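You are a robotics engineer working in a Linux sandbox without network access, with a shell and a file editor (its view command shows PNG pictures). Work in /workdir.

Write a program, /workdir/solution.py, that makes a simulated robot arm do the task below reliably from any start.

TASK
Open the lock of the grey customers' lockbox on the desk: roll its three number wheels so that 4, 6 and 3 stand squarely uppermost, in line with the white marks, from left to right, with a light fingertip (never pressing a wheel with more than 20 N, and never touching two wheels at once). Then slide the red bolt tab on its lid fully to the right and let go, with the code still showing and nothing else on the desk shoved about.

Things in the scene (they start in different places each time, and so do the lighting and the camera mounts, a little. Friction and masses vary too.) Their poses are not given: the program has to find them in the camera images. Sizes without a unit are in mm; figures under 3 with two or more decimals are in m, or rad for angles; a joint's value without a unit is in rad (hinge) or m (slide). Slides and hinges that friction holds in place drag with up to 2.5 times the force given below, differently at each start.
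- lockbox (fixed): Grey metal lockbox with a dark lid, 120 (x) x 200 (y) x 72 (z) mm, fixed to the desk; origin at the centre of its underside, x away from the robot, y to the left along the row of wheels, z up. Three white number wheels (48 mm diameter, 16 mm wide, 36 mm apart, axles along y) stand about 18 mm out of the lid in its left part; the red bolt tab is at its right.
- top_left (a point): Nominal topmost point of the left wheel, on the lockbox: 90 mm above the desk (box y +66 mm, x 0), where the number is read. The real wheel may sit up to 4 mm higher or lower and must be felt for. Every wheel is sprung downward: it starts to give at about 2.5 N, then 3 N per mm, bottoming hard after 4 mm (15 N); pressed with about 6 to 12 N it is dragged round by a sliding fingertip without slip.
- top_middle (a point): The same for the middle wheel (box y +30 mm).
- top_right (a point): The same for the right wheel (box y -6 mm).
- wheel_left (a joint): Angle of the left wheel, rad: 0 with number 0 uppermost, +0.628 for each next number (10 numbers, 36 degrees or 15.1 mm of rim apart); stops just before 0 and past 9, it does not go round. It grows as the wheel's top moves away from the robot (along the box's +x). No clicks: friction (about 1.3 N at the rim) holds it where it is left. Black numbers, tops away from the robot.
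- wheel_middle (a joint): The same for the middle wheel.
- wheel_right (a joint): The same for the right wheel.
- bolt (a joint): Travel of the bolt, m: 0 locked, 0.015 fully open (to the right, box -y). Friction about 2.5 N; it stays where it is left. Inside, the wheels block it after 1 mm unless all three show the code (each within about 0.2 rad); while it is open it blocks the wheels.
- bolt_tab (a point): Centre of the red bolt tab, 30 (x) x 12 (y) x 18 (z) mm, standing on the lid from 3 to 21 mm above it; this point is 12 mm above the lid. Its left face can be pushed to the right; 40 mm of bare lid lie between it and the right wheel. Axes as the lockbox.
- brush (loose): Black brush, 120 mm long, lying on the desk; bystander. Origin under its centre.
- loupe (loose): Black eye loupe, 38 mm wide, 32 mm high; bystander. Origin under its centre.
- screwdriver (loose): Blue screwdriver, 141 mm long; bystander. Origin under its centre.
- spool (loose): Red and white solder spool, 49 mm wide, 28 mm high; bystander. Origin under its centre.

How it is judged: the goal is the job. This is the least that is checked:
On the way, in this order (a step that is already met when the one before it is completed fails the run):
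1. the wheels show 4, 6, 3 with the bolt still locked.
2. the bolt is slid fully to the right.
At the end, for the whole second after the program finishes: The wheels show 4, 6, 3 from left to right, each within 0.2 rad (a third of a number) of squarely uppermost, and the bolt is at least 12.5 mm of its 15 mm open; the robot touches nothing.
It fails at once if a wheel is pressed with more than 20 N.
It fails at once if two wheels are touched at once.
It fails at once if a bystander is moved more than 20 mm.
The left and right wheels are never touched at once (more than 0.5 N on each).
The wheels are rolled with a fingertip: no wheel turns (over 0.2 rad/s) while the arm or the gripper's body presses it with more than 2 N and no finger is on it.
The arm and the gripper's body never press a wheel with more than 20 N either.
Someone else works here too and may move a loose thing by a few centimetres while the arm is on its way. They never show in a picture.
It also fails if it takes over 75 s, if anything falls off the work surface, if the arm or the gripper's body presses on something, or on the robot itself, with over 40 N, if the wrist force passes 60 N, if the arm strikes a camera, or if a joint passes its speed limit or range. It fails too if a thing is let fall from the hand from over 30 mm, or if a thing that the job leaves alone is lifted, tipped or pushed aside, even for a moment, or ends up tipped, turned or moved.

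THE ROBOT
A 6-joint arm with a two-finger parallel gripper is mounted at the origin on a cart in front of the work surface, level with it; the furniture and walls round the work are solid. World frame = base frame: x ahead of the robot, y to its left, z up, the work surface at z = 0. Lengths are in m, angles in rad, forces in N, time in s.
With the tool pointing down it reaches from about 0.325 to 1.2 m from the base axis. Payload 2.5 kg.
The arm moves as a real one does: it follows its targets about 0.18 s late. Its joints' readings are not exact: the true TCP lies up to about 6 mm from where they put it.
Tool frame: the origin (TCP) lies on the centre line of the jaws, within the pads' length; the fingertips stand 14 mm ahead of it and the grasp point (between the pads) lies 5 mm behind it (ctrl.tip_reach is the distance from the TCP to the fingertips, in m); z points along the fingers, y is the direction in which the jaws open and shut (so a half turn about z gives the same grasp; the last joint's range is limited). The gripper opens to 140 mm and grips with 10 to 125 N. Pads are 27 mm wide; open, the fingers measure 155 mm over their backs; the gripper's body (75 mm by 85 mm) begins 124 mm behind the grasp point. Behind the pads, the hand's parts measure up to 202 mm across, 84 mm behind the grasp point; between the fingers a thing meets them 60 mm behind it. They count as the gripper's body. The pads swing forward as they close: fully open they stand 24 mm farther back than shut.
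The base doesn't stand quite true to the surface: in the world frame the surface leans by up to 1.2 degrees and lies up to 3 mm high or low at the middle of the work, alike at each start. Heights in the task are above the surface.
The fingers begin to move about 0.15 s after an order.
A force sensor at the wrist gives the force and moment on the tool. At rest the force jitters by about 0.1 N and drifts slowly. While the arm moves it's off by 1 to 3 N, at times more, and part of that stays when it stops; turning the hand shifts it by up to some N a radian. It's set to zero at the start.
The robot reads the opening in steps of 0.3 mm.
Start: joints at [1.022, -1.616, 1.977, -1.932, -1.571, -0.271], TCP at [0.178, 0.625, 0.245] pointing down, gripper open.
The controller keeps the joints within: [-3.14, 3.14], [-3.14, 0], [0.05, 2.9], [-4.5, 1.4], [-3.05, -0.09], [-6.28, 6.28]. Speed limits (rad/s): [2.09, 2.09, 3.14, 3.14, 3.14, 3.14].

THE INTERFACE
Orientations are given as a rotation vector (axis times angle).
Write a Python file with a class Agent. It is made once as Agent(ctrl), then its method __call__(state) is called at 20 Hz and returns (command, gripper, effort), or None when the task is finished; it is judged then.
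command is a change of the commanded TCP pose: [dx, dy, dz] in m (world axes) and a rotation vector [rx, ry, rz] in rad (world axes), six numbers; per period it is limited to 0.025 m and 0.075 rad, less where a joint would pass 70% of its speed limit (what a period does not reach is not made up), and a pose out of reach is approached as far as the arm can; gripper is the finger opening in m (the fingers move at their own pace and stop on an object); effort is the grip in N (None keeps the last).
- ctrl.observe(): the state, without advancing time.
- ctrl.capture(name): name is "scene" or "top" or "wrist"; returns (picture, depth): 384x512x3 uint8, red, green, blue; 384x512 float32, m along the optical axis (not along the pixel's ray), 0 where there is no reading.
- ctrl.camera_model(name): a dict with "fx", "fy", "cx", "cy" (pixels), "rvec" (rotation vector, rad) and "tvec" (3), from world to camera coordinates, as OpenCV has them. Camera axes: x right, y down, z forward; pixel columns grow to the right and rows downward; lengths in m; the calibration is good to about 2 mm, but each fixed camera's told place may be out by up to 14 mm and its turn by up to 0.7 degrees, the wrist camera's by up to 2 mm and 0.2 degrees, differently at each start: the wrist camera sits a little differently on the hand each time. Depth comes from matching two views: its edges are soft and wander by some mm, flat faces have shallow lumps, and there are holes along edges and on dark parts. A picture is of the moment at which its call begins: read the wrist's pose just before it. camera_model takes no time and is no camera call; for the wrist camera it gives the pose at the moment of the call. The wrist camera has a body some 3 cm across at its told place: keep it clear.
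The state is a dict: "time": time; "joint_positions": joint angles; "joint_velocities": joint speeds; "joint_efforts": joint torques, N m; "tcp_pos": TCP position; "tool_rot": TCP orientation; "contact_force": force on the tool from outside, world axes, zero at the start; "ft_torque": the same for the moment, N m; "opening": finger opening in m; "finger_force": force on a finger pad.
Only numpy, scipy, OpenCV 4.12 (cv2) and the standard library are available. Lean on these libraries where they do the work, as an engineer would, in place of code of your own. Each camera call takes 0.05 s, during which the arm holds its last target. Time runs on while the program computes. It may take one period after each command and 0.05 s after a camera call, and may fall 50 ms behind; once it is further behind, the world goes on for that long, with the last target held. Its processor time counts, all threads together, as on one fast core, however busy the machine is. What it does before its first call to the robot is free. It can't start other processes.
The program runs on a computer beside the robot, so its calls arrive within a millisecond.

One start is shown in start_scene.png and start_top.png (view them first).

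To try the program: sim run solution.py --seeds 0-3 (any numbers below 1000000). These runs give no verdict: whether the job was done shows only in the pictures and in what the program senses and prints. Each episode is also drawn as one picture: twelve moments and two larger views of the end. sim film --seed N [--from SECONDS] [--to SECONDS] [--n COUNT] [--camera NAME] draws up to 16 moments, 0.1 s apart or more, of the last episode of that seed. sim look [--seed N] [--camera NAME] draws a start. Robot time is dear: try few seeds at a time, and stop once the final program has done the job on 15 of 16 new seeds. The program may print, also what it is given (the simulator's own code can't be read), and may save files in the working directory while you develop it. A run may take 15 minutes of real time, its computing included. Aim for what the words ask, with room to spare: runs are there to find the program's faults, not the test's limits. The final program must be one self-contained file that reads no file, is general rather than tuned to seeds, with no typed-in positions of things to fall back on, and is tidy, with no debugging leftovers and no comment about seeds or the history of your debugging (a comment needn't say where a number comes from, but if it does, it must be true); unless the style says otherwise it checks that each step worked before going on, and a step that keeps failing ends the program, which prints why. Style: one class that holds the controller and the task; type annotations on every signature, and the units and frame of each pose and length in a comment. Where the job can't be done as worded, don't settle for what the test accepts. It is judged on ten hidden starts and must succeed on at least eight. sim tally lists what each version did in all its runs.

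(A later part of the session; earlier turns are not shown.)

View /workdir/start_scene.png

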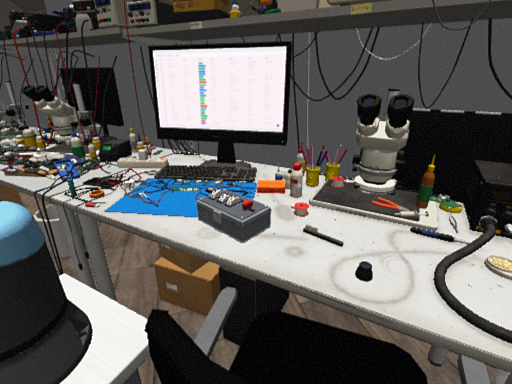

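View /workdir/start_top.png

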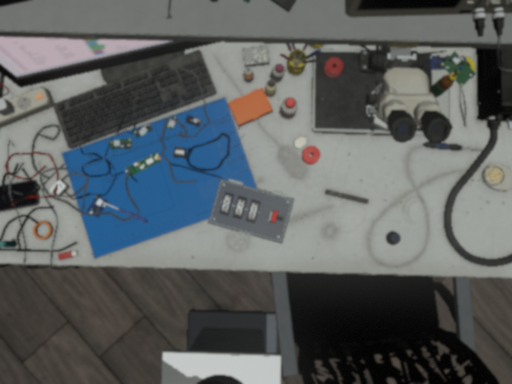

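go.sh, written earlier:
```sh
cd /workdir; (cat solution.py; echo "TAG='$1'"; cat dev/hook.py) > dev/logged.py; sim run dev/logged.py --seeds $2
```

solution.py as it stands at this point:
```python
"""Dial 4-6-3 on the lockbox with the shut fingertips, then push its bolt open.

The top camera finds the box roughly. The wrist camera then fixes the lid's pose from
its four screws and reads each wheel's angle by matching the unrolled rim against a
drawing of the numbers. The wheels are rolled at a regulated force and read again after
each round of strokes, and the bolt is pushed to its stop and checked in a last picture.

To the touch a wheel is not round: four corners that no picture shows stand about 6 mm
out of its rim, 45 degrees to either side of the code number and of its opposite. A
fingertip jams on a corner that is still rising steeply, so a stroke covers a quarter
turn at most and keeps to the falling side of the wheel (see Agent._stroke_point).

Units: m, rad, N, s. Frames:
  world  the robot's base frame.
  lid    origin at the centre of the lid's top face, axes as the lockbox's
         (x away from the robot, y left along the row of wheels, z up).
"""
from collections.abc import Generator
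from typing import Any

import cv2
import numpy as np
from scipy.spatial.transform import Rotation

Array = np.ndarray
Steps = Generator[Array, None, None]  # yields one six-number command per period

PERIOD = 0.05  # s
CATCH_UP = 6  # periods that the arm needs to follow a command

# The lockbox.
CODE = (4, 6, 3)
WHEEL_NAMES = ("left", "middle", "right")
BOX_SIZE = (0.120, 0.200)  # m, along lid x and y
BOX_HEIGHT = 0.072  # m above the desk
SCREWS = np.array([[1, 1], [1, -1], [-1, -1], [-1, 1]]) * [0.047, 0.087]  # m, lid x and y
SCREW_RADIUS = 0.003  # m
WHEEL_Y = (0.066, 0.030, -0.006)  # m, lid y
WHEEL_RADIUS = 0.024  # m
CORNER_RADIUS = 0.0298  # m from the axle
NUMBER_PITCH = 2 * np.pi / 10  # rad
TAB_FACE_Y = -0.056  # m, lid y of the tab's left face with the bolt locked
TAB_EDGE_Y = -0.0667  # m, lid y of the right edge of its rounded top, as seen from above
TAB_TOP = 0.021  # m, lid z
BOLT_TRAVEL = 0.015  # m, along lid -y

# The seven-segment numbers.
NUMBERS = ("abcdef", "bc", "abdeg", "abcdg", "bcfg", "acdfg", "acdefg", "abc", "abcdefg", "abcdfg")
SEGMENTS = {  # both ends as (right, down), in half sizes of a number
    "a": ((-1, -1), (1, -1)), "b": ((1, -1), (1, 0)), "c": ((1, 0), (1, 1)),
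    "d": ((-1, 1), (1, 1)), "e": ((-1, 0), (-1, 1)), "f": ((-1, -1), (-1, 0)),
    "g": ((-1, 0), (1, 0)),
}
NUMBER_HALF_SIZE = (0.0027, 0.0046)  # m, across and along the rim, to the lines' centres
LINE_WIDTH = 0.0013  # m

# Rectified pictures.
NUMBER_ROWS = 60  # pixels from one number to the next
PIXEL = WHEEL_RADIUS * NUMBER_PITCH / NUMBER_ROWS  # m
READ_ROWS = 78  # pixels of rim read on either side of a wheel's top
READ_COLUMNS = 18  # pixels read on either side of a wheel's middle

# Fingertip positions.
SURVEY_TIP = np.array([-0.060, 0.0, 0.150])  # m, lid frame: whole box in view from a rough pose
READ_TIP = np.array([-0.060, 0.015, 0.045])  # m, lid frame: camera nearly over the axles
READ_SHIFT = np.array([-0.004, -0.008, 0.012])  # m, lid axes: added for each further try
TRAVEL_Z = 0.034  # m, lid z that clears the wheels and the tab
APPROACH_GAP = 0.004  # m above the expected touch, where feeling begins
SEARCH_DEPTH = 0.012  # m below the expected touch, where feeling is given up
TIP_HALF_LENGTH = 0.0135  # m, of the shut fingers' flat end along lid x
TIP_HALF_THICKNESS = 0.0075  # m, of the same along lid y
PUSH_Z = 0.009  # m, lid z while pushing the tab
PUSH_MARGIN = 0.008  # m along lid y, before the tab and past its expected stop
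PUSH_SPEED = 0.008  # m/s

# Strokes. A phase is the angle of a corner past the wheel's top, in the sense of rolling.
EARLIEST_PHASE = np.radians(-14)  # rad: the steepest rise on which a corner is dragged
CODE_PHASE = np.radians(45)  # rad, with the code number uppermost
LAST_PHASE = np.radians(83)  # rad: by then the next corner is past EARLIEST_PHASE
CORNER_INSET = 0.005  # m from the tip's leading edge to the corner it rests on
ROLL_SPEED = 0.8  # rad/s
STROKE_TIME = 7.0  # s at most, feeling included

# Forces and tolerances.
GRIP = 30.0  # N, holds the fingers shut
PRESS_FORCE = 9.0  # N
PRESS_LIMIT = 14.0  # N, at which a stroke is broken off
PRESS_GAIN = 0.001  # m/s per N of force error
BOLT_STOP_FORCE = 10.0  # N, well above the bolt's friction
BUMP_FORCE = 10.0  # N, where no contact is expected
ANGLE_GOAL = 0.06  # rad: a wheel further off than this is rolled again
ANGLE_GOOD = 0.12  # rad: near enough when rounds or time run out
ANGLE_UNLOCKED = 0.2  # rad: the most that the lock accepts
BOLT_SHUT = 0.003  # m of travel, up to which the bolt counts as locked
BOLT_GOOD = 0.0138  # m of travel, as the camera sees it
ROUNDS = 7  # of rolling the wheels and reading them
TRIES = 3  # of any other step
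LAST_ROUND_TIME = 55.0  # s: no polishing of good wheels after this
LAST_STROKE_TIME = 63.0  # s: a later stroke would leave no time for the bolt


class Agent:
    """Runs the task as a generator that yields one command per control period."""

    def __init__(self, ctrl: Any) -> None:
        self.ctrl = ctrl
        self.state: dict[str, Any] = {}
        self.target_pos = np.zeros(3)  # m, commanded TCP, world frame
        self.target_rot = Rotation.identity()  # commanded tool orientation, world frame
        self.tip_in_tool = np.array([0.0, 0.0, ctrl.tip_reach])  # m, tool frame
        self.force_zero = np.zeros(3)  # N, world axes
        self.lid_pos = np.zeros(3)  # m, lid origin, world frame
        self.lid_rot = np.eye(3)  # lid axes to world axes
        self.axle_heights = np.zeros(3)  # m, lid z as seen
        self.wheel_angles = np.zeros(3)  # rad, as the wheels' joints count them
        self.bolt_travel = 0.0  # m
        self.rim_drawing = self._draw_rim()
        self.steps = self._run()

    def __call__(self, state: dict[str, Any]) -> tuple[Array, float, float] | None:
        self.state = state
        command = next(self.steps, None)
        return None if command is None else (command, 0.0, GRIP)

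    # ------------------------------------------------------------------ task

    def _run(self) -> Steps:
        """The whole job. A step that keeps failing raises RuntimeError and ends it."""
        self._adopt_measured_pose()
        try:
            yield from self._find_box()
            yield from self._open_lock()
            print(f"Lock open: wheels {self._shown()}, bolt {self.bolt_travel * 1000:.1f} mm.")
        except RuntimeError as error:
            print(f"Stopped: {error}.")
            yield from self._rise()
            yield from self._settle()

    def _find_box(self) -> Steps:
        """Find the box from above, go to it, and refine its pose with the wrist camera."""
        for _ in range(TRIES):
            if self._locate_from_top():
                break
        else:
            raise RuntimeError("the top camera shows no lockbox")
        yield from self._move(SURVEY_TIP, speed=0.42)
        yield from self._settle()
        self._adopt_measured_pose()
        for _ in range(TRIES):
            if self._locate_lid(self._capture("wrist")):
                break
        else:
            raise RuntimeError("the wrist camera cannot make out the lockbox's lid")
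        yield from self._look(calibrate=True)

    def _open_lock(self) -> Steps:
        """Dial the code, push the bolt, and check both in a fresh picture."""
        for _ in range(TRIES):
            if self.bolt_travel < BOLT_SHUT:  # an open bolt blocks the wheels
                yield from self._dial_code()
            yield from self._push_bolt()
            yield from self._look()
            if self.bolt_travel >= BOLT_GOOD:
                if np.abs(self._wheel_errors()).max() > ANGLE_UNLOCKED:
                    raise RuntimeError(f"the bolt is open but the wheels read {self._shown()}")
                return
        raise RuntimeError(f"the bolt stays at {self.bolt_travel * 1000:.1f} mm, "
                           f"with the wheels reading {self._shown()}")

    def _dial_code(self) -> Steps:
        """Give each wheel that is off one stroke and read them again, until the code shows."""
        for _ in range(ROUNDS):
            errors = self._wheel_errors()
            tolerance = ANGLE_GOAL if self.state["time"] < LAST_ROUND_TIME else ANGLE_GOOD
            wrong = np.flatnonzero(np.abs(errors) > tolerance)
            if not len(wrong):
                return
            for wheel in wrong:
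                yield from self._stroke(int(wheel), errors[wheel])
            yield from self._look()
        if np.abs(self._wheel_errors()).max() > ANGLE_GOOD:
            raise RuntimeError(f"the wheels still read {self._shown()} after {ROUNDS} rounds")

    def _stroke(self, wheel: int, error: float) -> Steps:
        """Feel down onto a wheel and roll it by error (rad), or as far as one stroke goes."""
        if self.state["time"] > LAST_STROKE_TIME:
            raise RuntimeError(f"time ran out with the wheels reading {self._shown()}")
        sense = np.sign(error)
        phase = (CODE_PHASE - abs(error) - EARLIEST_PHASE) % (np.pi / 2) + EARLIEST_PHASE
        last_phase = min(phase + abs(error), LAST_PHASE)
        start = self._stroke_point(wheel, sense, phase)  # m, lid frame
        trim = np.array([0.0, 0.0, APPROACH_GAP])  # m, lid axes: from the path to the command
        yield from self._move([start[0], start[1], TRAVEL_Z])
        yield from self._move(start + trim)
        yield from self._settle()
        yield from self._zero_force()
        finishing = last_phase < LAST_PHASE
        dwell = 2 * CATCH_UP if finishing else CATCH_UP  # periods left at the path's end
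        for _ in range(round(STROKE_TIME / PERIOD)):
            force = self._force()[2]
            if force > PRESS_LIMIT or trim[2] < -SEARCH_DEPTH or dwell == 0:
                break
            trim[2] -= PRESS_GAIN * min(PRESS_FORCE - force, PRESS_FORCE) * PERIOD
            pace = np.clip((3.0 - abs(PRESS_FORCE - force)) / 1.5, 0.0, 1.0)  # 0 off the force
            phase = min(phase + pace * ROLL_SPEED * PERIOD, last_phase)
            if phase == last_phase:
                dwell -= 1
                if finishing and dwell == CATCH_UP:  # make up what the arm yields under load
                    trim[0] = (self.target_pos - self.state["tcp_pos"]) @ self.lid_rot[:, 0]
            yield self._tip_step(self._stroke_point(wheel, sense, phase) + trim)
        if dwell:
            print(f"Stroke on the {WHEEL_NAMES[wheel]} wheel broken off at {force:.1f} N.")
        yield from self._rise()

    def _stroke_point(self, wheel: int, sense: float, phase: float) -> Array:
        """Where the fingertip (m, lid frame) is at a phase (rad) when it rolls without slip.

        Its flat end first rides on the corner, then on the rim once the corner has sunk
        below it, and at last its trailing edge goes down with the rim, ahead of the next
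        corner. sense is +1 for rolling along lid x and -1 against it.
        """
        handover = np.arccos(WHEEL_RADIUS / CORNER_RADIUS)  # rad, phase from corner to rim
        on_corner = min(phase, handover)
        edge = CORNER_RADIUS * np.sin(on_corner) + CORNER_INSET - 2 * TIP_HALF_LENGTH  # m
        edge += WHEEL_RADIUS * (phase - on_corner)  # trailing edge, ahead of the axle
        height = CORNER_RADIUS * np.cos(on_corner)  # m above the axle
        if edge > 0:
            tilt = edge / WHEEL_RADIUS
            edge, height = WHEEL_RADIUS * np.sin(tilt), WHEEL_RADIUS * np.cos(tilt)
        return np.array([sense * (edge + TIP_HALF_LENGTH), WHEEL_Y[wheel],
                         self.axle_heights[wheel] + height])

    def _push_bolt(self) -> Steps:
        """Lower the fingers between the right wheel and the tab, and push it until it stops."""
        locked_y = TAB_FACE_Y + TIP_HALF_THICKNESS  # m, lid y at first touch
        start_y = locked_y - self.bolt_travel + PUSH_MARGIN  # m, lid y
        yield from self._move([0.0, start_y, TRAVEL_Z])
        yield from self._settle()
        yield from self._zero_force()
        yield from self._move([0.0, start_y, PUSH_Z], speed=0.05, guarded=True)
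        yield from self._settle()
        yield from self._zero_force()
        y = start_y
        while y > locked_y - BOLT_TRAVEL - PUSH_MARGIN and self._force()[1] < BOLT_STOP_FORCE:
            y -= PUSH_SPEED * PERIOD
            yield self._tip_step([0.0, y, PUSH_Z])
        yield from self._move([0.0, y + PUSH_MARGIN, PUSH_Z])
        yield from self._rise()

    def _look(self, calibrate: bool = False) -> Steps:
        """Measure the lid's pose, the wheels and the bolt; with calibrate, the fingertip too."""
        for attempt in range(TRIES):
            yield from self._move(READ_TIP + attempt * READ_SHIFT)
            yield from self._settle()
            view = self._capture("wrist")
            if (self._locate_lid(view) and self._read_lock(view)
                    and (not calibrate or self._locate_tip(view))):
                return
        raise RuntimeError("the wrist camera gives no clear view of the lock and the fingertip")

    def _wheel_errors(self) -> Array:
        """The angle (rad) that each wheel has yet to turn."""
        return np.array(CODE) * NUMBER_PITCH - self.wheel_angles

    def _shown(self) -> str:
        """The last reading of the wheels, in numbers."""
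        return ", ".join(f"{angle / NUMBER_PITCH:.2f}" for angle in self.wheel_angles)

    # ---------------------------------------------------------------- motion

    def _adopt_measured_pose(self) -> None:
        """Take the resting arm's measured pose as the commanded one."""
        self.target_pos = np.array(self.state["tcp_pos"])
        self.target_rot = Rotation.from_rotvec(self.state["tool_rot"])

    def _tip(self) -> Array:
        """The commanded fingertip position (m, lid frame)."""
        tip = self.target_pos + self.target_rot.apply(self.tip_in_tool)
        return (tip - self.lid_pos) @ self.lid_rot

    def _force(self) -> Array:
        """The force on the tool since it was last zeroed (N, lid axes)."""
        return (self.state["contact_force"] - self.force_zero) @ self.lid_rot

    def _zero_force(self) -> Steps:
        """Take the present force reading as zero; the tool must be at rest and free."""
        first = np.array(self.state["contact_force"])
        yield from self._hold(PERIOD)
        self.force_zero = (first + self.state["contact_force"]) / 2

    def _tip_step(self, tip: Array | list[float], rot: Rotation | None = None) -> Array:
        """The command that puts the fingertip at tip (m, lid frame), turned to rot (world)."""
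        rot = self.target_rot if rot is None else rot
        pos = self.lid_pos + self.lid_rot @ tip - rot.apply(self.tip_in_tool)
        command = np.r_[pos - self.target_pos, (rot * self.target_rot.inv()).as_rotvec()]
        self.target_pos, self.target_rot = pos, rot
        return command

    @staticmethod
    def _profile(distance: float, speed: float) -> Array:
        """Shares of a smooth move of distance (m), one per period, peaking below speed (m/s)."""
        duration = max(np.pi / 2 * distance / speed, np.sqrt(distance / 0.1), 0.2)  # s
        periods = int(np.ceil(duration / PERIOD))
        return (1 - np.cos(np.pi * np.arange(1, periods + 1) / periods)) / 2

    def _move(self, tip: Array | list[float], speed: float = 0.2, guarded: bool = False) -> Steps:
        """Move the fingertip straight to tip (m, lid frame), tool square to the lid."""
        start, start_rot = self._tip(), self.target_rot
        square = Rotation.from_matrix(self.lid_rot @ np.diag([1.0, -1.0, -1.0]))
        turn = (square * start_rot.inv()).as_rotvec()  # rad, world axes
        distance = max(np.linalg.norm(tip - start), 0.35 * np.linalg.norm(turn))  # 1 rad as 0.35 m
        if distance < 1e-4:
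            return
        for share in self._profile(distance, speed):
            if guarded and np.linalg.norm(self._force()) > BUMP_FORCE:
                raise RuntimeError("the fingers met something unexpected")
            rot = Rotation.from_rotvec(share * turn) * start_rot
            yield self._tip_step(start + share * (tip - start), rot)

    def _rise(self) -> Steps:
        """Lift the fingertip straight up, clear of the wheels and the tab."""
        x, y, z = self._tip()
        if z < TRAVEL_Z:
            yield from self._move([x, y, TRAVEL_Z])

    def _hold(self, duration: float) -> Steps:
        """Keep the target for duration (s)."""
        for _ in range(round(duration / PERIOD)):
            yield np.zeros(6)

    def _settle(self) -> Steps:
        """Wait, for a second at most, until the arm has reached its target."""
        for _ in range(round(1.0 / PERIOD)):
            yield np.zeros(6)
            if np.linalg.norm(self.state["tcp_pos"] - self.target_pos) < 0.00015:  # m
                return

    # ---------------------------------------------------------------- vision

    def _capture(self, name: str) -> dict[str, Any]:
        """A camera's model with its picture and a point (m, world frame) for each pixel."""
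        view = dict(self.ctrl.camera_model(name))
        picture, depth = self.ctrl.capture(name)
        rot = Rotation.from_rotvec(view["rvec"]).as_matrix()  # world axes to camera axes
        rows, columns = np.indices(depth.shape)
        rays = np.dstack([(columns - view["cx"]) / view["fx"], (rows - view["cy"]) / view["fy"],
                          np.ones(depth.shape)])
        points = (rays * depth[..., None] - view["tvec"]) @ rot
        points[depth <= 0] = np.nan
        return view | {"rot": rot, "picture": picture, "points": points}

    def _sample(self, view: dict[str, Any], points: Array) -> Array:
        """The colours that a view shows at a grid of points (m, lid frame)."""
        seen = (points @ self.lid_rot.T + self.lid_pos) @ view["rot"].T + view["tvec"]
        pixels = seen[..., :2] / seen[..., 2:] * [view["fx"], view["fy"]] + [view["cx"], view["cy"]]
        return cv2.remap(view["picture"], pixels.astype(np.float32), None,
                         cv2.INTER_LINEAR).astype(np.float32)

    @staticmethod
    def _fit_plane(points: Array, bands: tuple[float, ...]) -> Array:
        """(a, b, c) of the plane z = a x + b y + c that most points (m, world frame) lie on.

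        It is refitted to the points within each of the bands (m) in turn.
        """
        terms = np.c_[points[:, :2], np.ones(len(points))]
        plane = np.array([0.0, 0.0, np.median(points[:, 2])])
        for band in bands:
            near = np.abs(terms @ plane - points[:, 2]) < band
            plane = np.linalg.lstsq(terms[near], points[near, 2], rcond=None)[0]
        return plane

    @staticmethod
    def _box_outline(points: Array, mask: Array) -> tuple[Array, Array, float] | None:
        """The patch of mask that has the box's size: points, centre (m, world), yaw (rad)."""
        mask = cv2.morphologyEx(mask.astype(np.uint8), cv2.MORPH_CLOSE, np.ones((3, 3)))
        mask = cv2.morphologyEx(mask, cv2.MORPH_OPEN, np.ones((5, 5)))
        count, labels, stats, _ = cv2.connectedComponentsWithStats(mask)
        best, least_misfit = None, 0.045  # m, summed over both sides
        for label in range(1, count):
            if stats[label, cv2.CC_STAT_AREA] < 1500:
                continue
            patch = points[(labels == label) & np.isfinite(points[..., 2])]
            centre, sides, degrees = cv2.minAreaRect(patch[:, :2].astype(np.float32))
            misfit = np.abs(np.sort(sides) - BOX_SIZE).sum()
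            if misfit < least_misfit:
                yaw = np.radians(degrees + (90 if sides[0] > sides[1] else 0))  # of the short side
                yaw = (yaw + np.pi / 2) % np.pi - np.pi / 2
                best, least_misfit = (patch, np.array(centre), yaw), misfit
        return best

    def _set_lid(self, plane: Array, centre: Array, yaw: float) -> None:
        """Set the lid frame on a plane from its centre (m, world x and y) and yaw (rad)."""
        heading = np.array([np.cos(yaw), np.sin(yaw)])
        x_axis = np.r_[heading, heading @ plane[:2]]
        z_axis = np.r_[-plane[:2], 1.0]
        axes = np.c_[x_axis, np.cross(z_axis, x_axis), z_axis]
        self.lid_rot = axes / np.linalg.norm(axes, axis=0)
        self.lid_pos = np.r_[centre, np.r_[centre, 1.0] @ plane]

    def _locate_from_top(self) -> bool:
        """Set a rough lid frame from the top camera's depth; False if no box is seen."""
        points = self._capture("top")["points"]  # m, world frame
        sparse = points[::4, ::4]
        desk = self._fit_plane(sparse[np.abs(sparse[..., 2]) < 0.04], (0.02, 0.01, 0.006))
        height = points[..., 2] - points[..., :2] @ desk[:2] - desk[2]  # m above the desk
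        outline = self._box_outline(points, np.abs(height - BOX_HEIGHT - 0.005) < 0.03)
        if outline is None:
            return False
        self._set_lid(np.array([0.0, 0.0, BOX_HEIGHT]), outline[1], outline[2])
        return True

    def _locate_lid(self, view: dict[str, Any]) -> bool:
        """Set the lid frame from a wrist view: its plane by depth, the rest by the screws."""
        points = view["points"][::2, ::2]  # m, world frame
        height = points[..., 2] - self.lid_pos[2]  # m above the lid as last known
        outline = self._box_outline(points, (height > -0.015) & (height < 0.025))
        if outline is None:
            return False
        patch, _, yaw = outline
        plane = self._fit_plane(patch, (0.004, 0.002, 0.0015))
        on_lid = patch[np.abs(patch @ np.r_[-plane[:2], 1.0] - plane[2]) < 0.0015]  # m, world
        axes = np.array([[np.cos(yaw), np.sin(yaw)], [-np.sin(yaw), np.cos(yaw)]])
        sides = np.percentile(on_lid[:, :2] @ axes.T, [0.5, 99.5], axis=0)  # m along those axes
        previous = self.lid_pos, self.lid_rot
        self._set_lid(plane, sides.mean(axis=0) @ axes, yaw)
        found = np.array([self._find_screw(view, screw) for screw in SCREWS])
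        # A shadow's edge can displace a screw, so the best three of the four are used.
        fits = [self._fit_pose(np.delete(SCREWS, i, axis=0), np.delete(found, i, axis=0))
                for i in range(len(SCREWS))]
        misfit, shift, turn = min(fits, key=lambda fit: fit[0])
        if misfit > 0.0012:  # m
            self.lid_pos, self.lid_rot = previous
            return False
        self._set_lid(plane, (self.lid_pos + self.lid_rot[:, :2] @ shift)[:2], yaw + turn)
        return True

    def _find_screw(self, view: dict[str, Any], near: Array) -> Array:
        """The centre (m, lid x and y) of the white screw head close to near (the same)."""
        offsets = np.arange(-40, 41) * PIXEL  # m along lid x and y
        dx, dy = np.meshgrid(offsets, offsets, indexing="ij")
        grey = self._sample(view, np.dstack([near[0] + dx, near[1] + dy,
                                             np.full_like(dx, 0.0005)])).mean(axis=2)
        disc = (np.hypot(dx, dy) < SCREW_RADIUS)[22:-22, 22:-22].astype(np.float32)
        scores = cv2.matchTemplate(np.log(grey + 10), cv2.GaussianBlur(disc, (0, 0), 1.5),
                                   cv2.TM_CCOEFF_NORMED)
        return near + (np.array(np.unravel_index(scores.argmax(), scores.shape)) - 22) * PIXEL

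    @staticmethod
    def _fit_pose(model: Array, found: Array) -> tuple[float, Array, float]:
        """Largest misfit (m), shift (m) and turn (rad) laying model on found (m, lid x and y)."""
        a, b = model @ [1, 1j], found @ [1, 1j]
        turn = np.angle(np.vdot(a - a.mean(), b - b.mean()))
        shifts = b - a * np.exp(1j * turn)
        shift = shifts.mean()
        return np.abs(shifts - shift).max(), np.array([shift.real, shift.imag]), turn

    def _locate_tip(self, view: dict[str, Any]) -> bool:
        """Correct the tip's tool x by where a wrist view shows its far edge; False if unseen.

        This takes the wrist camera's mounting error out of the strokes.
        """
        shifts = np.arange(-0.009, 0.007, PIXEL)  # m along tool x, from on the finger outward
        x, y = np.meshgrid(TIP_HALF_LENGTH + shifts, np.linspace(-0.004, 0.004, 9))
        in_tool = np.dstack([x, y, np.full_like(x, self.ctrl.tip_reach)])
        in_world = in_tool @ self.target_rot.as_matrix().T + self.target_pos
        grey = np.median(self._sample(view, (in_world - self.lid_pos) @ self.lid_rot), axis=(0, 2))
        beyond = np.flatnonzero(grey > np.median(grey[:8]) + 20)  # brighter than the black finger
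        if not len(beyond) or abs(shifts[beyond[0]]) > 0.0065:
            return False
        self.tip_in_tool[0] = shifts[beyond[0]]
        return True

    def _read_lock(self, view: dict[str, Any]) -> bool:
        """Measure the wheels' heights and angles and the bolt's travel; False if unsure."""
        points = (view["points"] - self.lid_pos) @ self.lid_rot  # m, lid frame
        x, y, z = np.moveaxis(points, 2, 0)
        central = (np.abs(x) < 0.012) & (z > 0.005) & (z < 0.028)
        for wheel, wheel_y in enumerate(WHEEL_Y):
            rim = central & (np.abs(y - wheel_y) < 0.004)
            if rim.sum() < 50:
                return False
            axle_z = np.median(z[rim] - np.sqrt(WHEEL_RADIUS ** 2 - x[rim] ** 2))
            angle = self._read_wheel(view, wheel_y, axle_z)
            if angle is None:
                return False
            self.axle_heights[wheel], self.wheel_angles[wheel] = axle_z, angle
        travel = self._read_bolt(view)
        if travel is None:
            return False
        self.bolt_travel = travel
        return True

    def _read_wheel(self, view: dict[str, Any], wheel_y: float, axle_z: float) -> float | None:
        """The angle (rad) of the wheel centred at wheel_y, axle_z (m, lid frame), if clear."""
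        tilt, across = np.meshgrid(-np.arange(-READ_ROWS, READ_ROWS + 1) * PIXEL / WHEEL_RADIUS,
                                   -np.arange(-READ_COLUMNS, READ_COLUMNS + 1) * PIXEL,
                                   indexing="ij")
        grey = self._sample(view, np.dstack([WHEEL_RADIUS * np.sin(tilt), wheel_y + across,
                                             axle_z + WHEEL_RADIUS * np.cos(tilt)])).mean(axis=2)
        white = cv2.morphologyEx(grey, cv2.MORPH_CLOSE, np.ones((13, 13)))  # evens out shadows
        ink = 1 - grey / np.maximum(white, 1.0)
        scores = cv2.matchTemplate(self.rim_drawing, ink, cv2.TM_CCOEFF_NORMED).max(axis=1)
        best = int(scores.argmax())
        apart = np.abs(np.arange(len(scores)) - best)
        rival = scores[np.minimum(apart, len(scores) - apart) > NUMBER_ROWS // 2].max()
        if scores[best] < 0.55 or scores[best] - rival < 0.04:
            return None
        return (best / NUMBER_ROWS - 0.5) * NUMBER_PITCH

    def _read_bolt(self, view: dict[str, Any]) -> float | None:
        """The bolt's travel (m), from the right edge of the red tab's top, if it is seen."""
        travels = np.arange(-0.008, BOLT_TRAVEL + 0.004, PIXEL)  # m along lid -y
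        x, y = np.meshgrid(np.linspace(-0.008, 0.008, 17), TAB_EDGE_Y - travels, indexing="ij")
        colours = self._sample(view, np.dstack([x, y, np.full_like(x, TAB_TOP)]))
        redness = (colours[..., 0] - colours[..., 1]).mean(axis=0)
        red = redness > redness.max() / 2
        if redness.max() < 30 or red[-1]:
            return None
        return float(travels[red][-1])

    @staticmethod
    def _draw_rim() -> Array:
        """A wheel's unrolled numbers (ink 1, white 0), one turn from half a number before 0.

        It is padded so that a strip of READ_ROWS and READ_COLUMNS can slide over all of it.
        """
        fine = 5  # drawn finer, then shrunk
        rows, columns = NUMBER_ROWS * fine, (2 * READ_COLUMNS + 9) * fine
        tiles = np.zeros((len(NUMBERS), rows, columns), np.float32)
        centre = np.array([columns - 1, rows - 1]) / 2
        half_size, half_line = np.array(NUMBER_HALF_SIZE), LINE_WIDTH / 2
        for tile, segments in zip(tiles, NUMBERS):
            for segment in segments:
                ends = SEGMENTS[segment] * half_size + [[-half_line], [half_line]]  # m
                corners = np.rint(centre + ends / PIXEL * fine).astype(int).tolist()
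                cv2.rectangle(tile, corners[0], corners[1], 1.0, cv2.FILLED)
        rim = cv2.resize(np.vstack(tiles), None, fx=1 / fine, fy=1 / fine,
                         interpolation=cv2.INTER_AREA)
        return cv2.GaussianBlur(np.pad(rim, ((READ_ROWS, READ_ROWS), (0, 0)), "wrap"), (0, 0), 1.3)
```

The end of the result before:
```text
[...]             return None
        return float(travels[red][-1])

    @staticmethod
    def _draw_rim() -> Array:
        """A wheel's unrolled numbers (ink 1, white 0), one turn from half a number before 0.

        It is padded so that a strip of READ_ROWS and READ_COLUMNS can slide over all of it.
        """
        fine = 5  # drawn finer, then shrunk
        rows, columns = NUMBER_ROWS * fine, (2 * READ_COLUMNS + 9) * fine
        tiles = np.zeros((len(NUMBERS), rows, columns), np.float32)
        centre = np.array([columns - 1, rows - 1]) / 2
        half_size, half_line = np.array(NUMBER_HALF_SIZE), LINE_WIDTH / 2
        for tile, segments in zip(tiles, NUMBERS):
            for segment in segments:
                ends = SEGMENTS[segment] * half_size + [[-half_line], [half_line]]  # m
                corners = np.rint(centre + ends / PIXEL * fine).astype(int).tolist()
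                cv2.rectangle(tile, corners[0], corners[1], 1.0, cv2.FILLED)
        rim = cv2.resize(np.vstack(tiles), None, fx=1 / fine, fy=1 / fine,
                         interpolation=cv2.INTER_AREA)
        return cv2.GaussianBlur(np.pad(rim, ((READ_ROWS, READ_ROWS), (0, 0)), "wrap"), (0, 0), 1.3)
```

```bash
cd /workdir && python3 - <<'E'
s=open('solution.py').read()
a="""so a stroke covers a quarter
turn at most and keeps to the falling side of the wheel (see Agent._stroke_point).
"""
assert a in s
s=s.replace(a,"""so a stroke covers up to
about a quarter turn, touching only near the wheel's top and on its falling side.
""")
open('solution.py','w').write(s)
E
sim run solution.py --seeds 100-107
```

```text
seed 100: ran (31.25 s)
  peaks (forces smoothed over 0.04 s; joint_speed as a share of its limit): {'wrist_N': 15.42, 'joint_speed': 0.47}
  printed:
    Lock open: wheels 4.02, 5.97, 3.05, bolt 14.9 mm.
seed 101: ran (39.95 s)
  peaks (forces smoothed over 0.04 s; joint_speed as a share of its limit): {'wrist_N': 17.79, 'joint_speed': 0.49}
  printed:
    Lock open: wheels 4.00, 6.03, 3.02, bolt 15.1 mm.
seed 102: ran (34.65 s)
  peaks (forces smoothed over 0.04 s; joint_speed as a share of its limit): {'wrist_N': 15.44, 'joint_speed': 0.49}
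  printed:
    Lock open: wheels 4.02, 5.98, 3.03, bolt 14.6 mm.
seed 103: ran (44.9 s)
  peaks (forces smoothed over 0.04 s; joint_speed as a share of its limit): {'wrist_N': 20.46, 'joint_speed': 0.53}
  printed:
    Lock open: wheels 4.00, 6.00, 3.03, bolt 14.9 mm.
seed 104: ran (41.35 s)
  peaks (forces smoothed over 0.04 s; joint_speed as a share of its limit): {'wrist_N': 14.8, 'joint_speed': 0.45}
  printed:
    Lock open: wheels 4.00, 5.98, 3.05, bolt 14.6 mm.
seed 105: ran (36.9 s)
  peaks (forces smoothed over 0.04 s; joint_speed as a share of its limit): {'wrist_N': 18.11, 'joint_speed': 0.42}
  printed:
    Lock open: wheels 3.98, 5.93, 3.03, bolt 14.4 mm.
seed 106: ran (35.75 s)
  peaks (forces smoothed over 0.04 s; joint_speed as a share of its limit): {'wrist_N': 19.71, 'joint_speed': 0.51}
  printed:
    Lock open: wheels 4.02, 6.02, 3.05, bolt 14.9 mm.
seed 107: ran (34.4 s)
  peaks (forces smoothed over 0.04 s; joint_speed as a share of its limit): {'wrist_N': 20.47, 'joint_speed': 0.5}
  printed:
    Lock open: wheels 4.00, 6.00, 2.97, bolt 14.9 mm.
seed 100 drawn, picture: /workdir/pics/film_25_100.png
seed 101 drawn, picture: /workdir/pics/film_25_101.png
seed 102 drawn, picture: /workdir/pics/film_25_102.png
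seed 103 drawn, picture: /workdir/pics/film_25_103.png
seed 104 drawn, picture: /workdir/pics/film_25_104.png
seed 105 drawn, picture: /workdir/pics/film_25_105.png
seed 106 drawn, picture: /workdir/pics/film_25_106.png
seed 107 drawn, picture: /workdir/pics/film_25_107.png
8 run
```

```bash
cd /workdir && bash dev/go.sh d 103 | grep -E "seed|peaks|Lock"; bash dev/go.sh d 107 | grep -E "seed|peaks|Lock"; python3 - <<'E'
import glob,pickle,numpy as np
for f in sorted(glob.glob('/workdir/dev/r_[cd]_*')):
    L=pickle.load(open(f,'rb'))[1]; F=np.linalg.norm(L[:,7:10],axis=1)
    t0=L[np.flatnonzero((L[:,6]<.03)&(F<.6))[0],0]
    w=(L[:,0]>t0)&(L[:,5]>-.02)&(L[:,6]<.033); b=(L[:,5]<-.03)&(L[:,6]<.03)
    print(f[-20:],'on wheels: |F| %.1f Fz %.1f'%(F[w].max(),L[w,9].max()),' at bolt %.1f'%F[b].max(),' lowest tip %.1f mm'%(L[w,6].min()*1e3))
E
```

```text
seed 103: ran (44.9 s)
  peaks (forces smoothed over 0.04 s; joint_speed as a share of its limit): {'wrist_N': 20.46, 'joint_speed': 0.53}
    Lock open: wheels 4.00, 6.00, 3.03, bolt 14.9 mm.
seed 103 drawn, picture: /workdir/pics/film_26_103.png
seed 107: ran (34.4 s)
  peaks (forces smoothed over 0.04 s; joint_speed as a share of its limit): {'wrist_N': 20.47, 'joint_speed': 0.5}
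    Lock open: wheels 4.00, 6.00, 2.97, bolt 14.9 mm.
seed 107 drawn, picture: /workdir/pics/film_27_107.png
_c_1799214015293.pkl on wheels: |F| 11.9 Fz 11.1  at bolt 16.1  lowest tip 12.4 mm
_c_1799214018309.pkl on wheels: |F| 11.6 Fz 11.4  at bolt 18.7  lowest tip 4.2 mm
_c_1799214019658.pkl on wheels: |F| 12.1 Fz 11.5  at bolt 17.8  lowest tip 3.0 mm
_c_1799214022398.pkl on wheels: |F| 11.2 Fz 11.0  at bolt 17.6  lowest tip 4.8 mm
_d_1799214175939.pkl on wheels: |F| 11.5 Fz 11.0  at bolt 21.2  lowest tip 5.4 mm
_d_1799214176688.pkl on wheels: |F| 11.4 Fz 10.6  at bolt 21.4  lowest tip 12.1 mm
```

```bash
cd /workdir && sim run solution.py --seeds 108-115; sim tally solution.py; python3 - <<'E'
import glob,cv2,numpy as np
ims=[]
for s in range(100,116):
    f=sorted(glob.glob('/workdir/pics/film_*_%d.png'%s))[0]; im=cv2.imread(f)[675:935,150:560].copy(); cv2.putText(im,str(s),(3,255),0,.6,(0,255,255),2); ims.append(im)
cv2.imwrite('/workdir/dev/v.png',np.vstack([np.hstack(ims[i:i+4]) for i in range(0,16,4)]))
E
```

View /workdir/dev/v.png

```text
seed 108: ran (40.1 s)
  peaks (forces smoothed over 0.04 s; joint_speed as a share of its limit): {'wrist_N': 14.61, 'joint_speed': 0.47}
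  printed:
    Lock open: wheels 3.97, 5.98, 3.02, bolt 14.6 mm.
seed 109: ran (40.1 s)
  peaks (forces smoothed over 0.04 s; joint_speed as a share of its limit): {'wrist_N': 16.66, 'joint_speed': 0.47}
  printed:
    Lock open: wheels 4.00, 6.00, 3.02, bolt 15.1 mm.
seed 110: ran (41.85 s)
  peaks (forces smoothed over 0.04 s; joint_speed as a share of its limit): {'wrist_N': 16.6, 'joint_speed': 0.49}
  printed:
    Lock open: wheels 4.02, 6.00, 3.02, bolt 14.4 mm.
seed 111: ran (40.3 s)
  peaks (forces smoothed over 0.04 s; joint_speed as a share of its limit): {'wrist_N': 22.01, 'joint_speed': 0.55}
  printed:
    Lock open: wheels 4.02, 5.97, 3.03, bolt 14.4 mm.
seed 112: ran (41.95 s)
  peaks (forces smoothed over 0.04 s; joint_speed as a share of its limit): {'wrist_N': 16.66, 'joint_speed': 0.44}
  printed:
    Lock open: wheels 3.98, 6.05, 3.00, bolt 14.6 mm.
seed 113: ran (29.6 s)
  peaks (forces smoothed over 0.04 s; joint_speed as a share of its limit): {'wrist_N': 20.8, 'joint_speed': 0.54}
  printed:
    Lock open: wheels 4.02, 6.03, 3.02, bolt 14.9 mm.
seed 114: ran (40.15 s)
  peaks (forces smoothed over 0.04 s; joint_speed as a share of its limit): {'wrist_N': 21.16, 'joint_speed': 0.53}
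  printed:
    Lock open: wheels 4.00, 6.00, 3.03, bolt 14.9 mm.
seed 115: ran (39.75 s)
  peaks (forces smoothed over 0.04 s; joint_speed as a share of its limit): {'wrist_N': 19.49, 'joint_speed': 0.49}
  printed:
    Lock open: wheels 4.00, 6.05, 3.05, bolt 14.9 mm.
seed 108 drawn, picture: /workdir/pics/film_35_108.png
seed 109 drawn, picture: /workdir/pics/film_35_109.png
seed 110 drawn, picture: /workdir/pics/film_35_110.png
seed 111 drawn, picture: /workdir/pics/film_35_111.png
seed 112 drawn, picture: /workdir/pics/film_35_112.png
seed 113 drawn, picture: /workdir/pics/film_35_113.png
seed 114 drawn, picture: /workdir/pics/film_35_114.png
seed 115 drawn, picture: /workdir/pics/film_35_115.png
8 run
version 1, dev/p0.py: 4 runs, on seeds 0-3; peak wrist force 0 N, highest fall 0 mm, largest shift of a thing to be left alone 0 mm
version 2, dev/p1.py: 3 runs, on seeds 0-2; peak wrist force 1 N, highest fall 0 mm, largest shift of a thing to be left alone 0 mm
version 3, dev/logged.py: 1 runs, on seeds 0; peak wrist force 19 N, highest fall 0 mm, largest shift of a thing to be left alone 0 mm
version 4, dev/e1.py: 1 runs, on seeds 0; peak wrist force 11 N, highest fall 0 mm, largest shift of a thing to be left alone 0 mm
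version 5, dev/e2.py: 1 runs, on seeds 0; peak wrist force 3 N, highest fall 0 mm, largest shift of a thing to be left alone 0 mm
version 6, dev/e3.py: 1 runs, on seeds 1; peak wrist force 4 N, highest fall 0 mm, largest shift of a thing to be left alone 0 mm
version 7, dev/logged.py: 2 runs, on seeds 1-2; peak wrist force 18 N, highest fall 0 mm, largest shift of a thing to be left alone 0 mm
version 8, dev/logged.py: 4 runs, on seeds 3-6; peak wrist force 18 N, highest fall 0 mm, largest shift of a thing to be left alone 0 mm
version 9, solution.py as it stands: 16 runs, on seeds 100-115; peak wrist force 22 N, highest fall 0 mm, largest shift of a thing to be left alone 0 mm
version 10, dev/logged.py: 2 runs, on seeds 103,107; peak wrist force 20 N, highest fall 0 mm, largest shift of a thing to be left alone 0 mm
```

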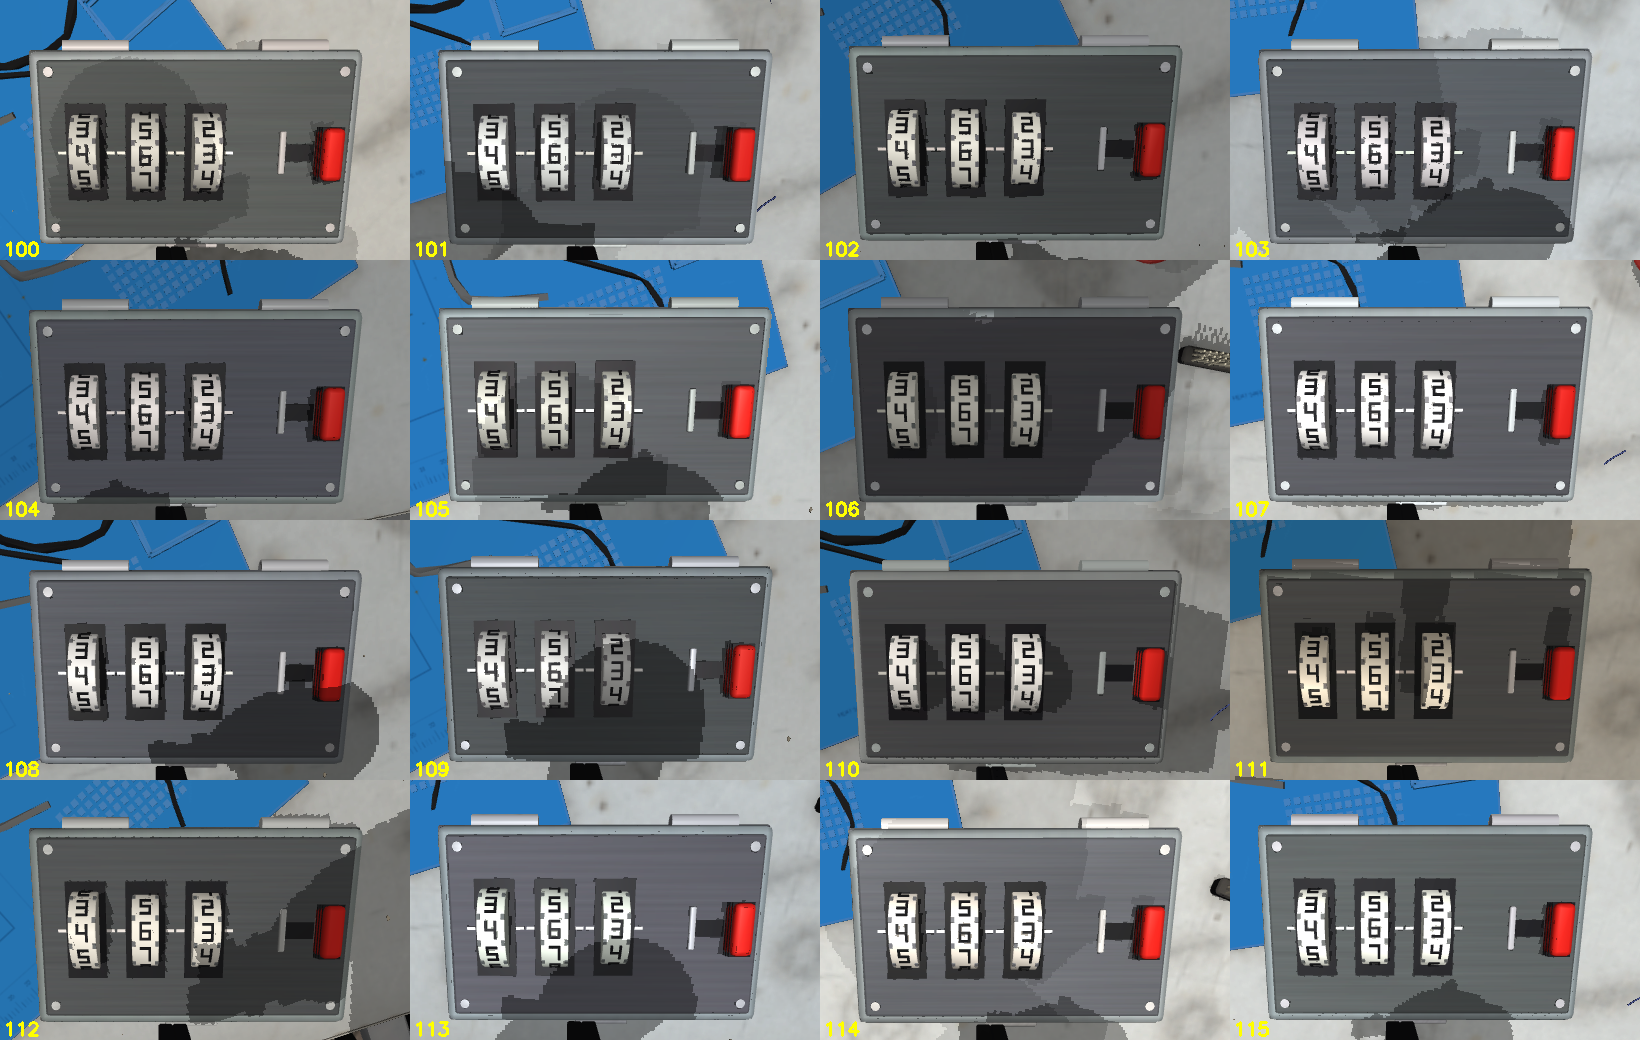

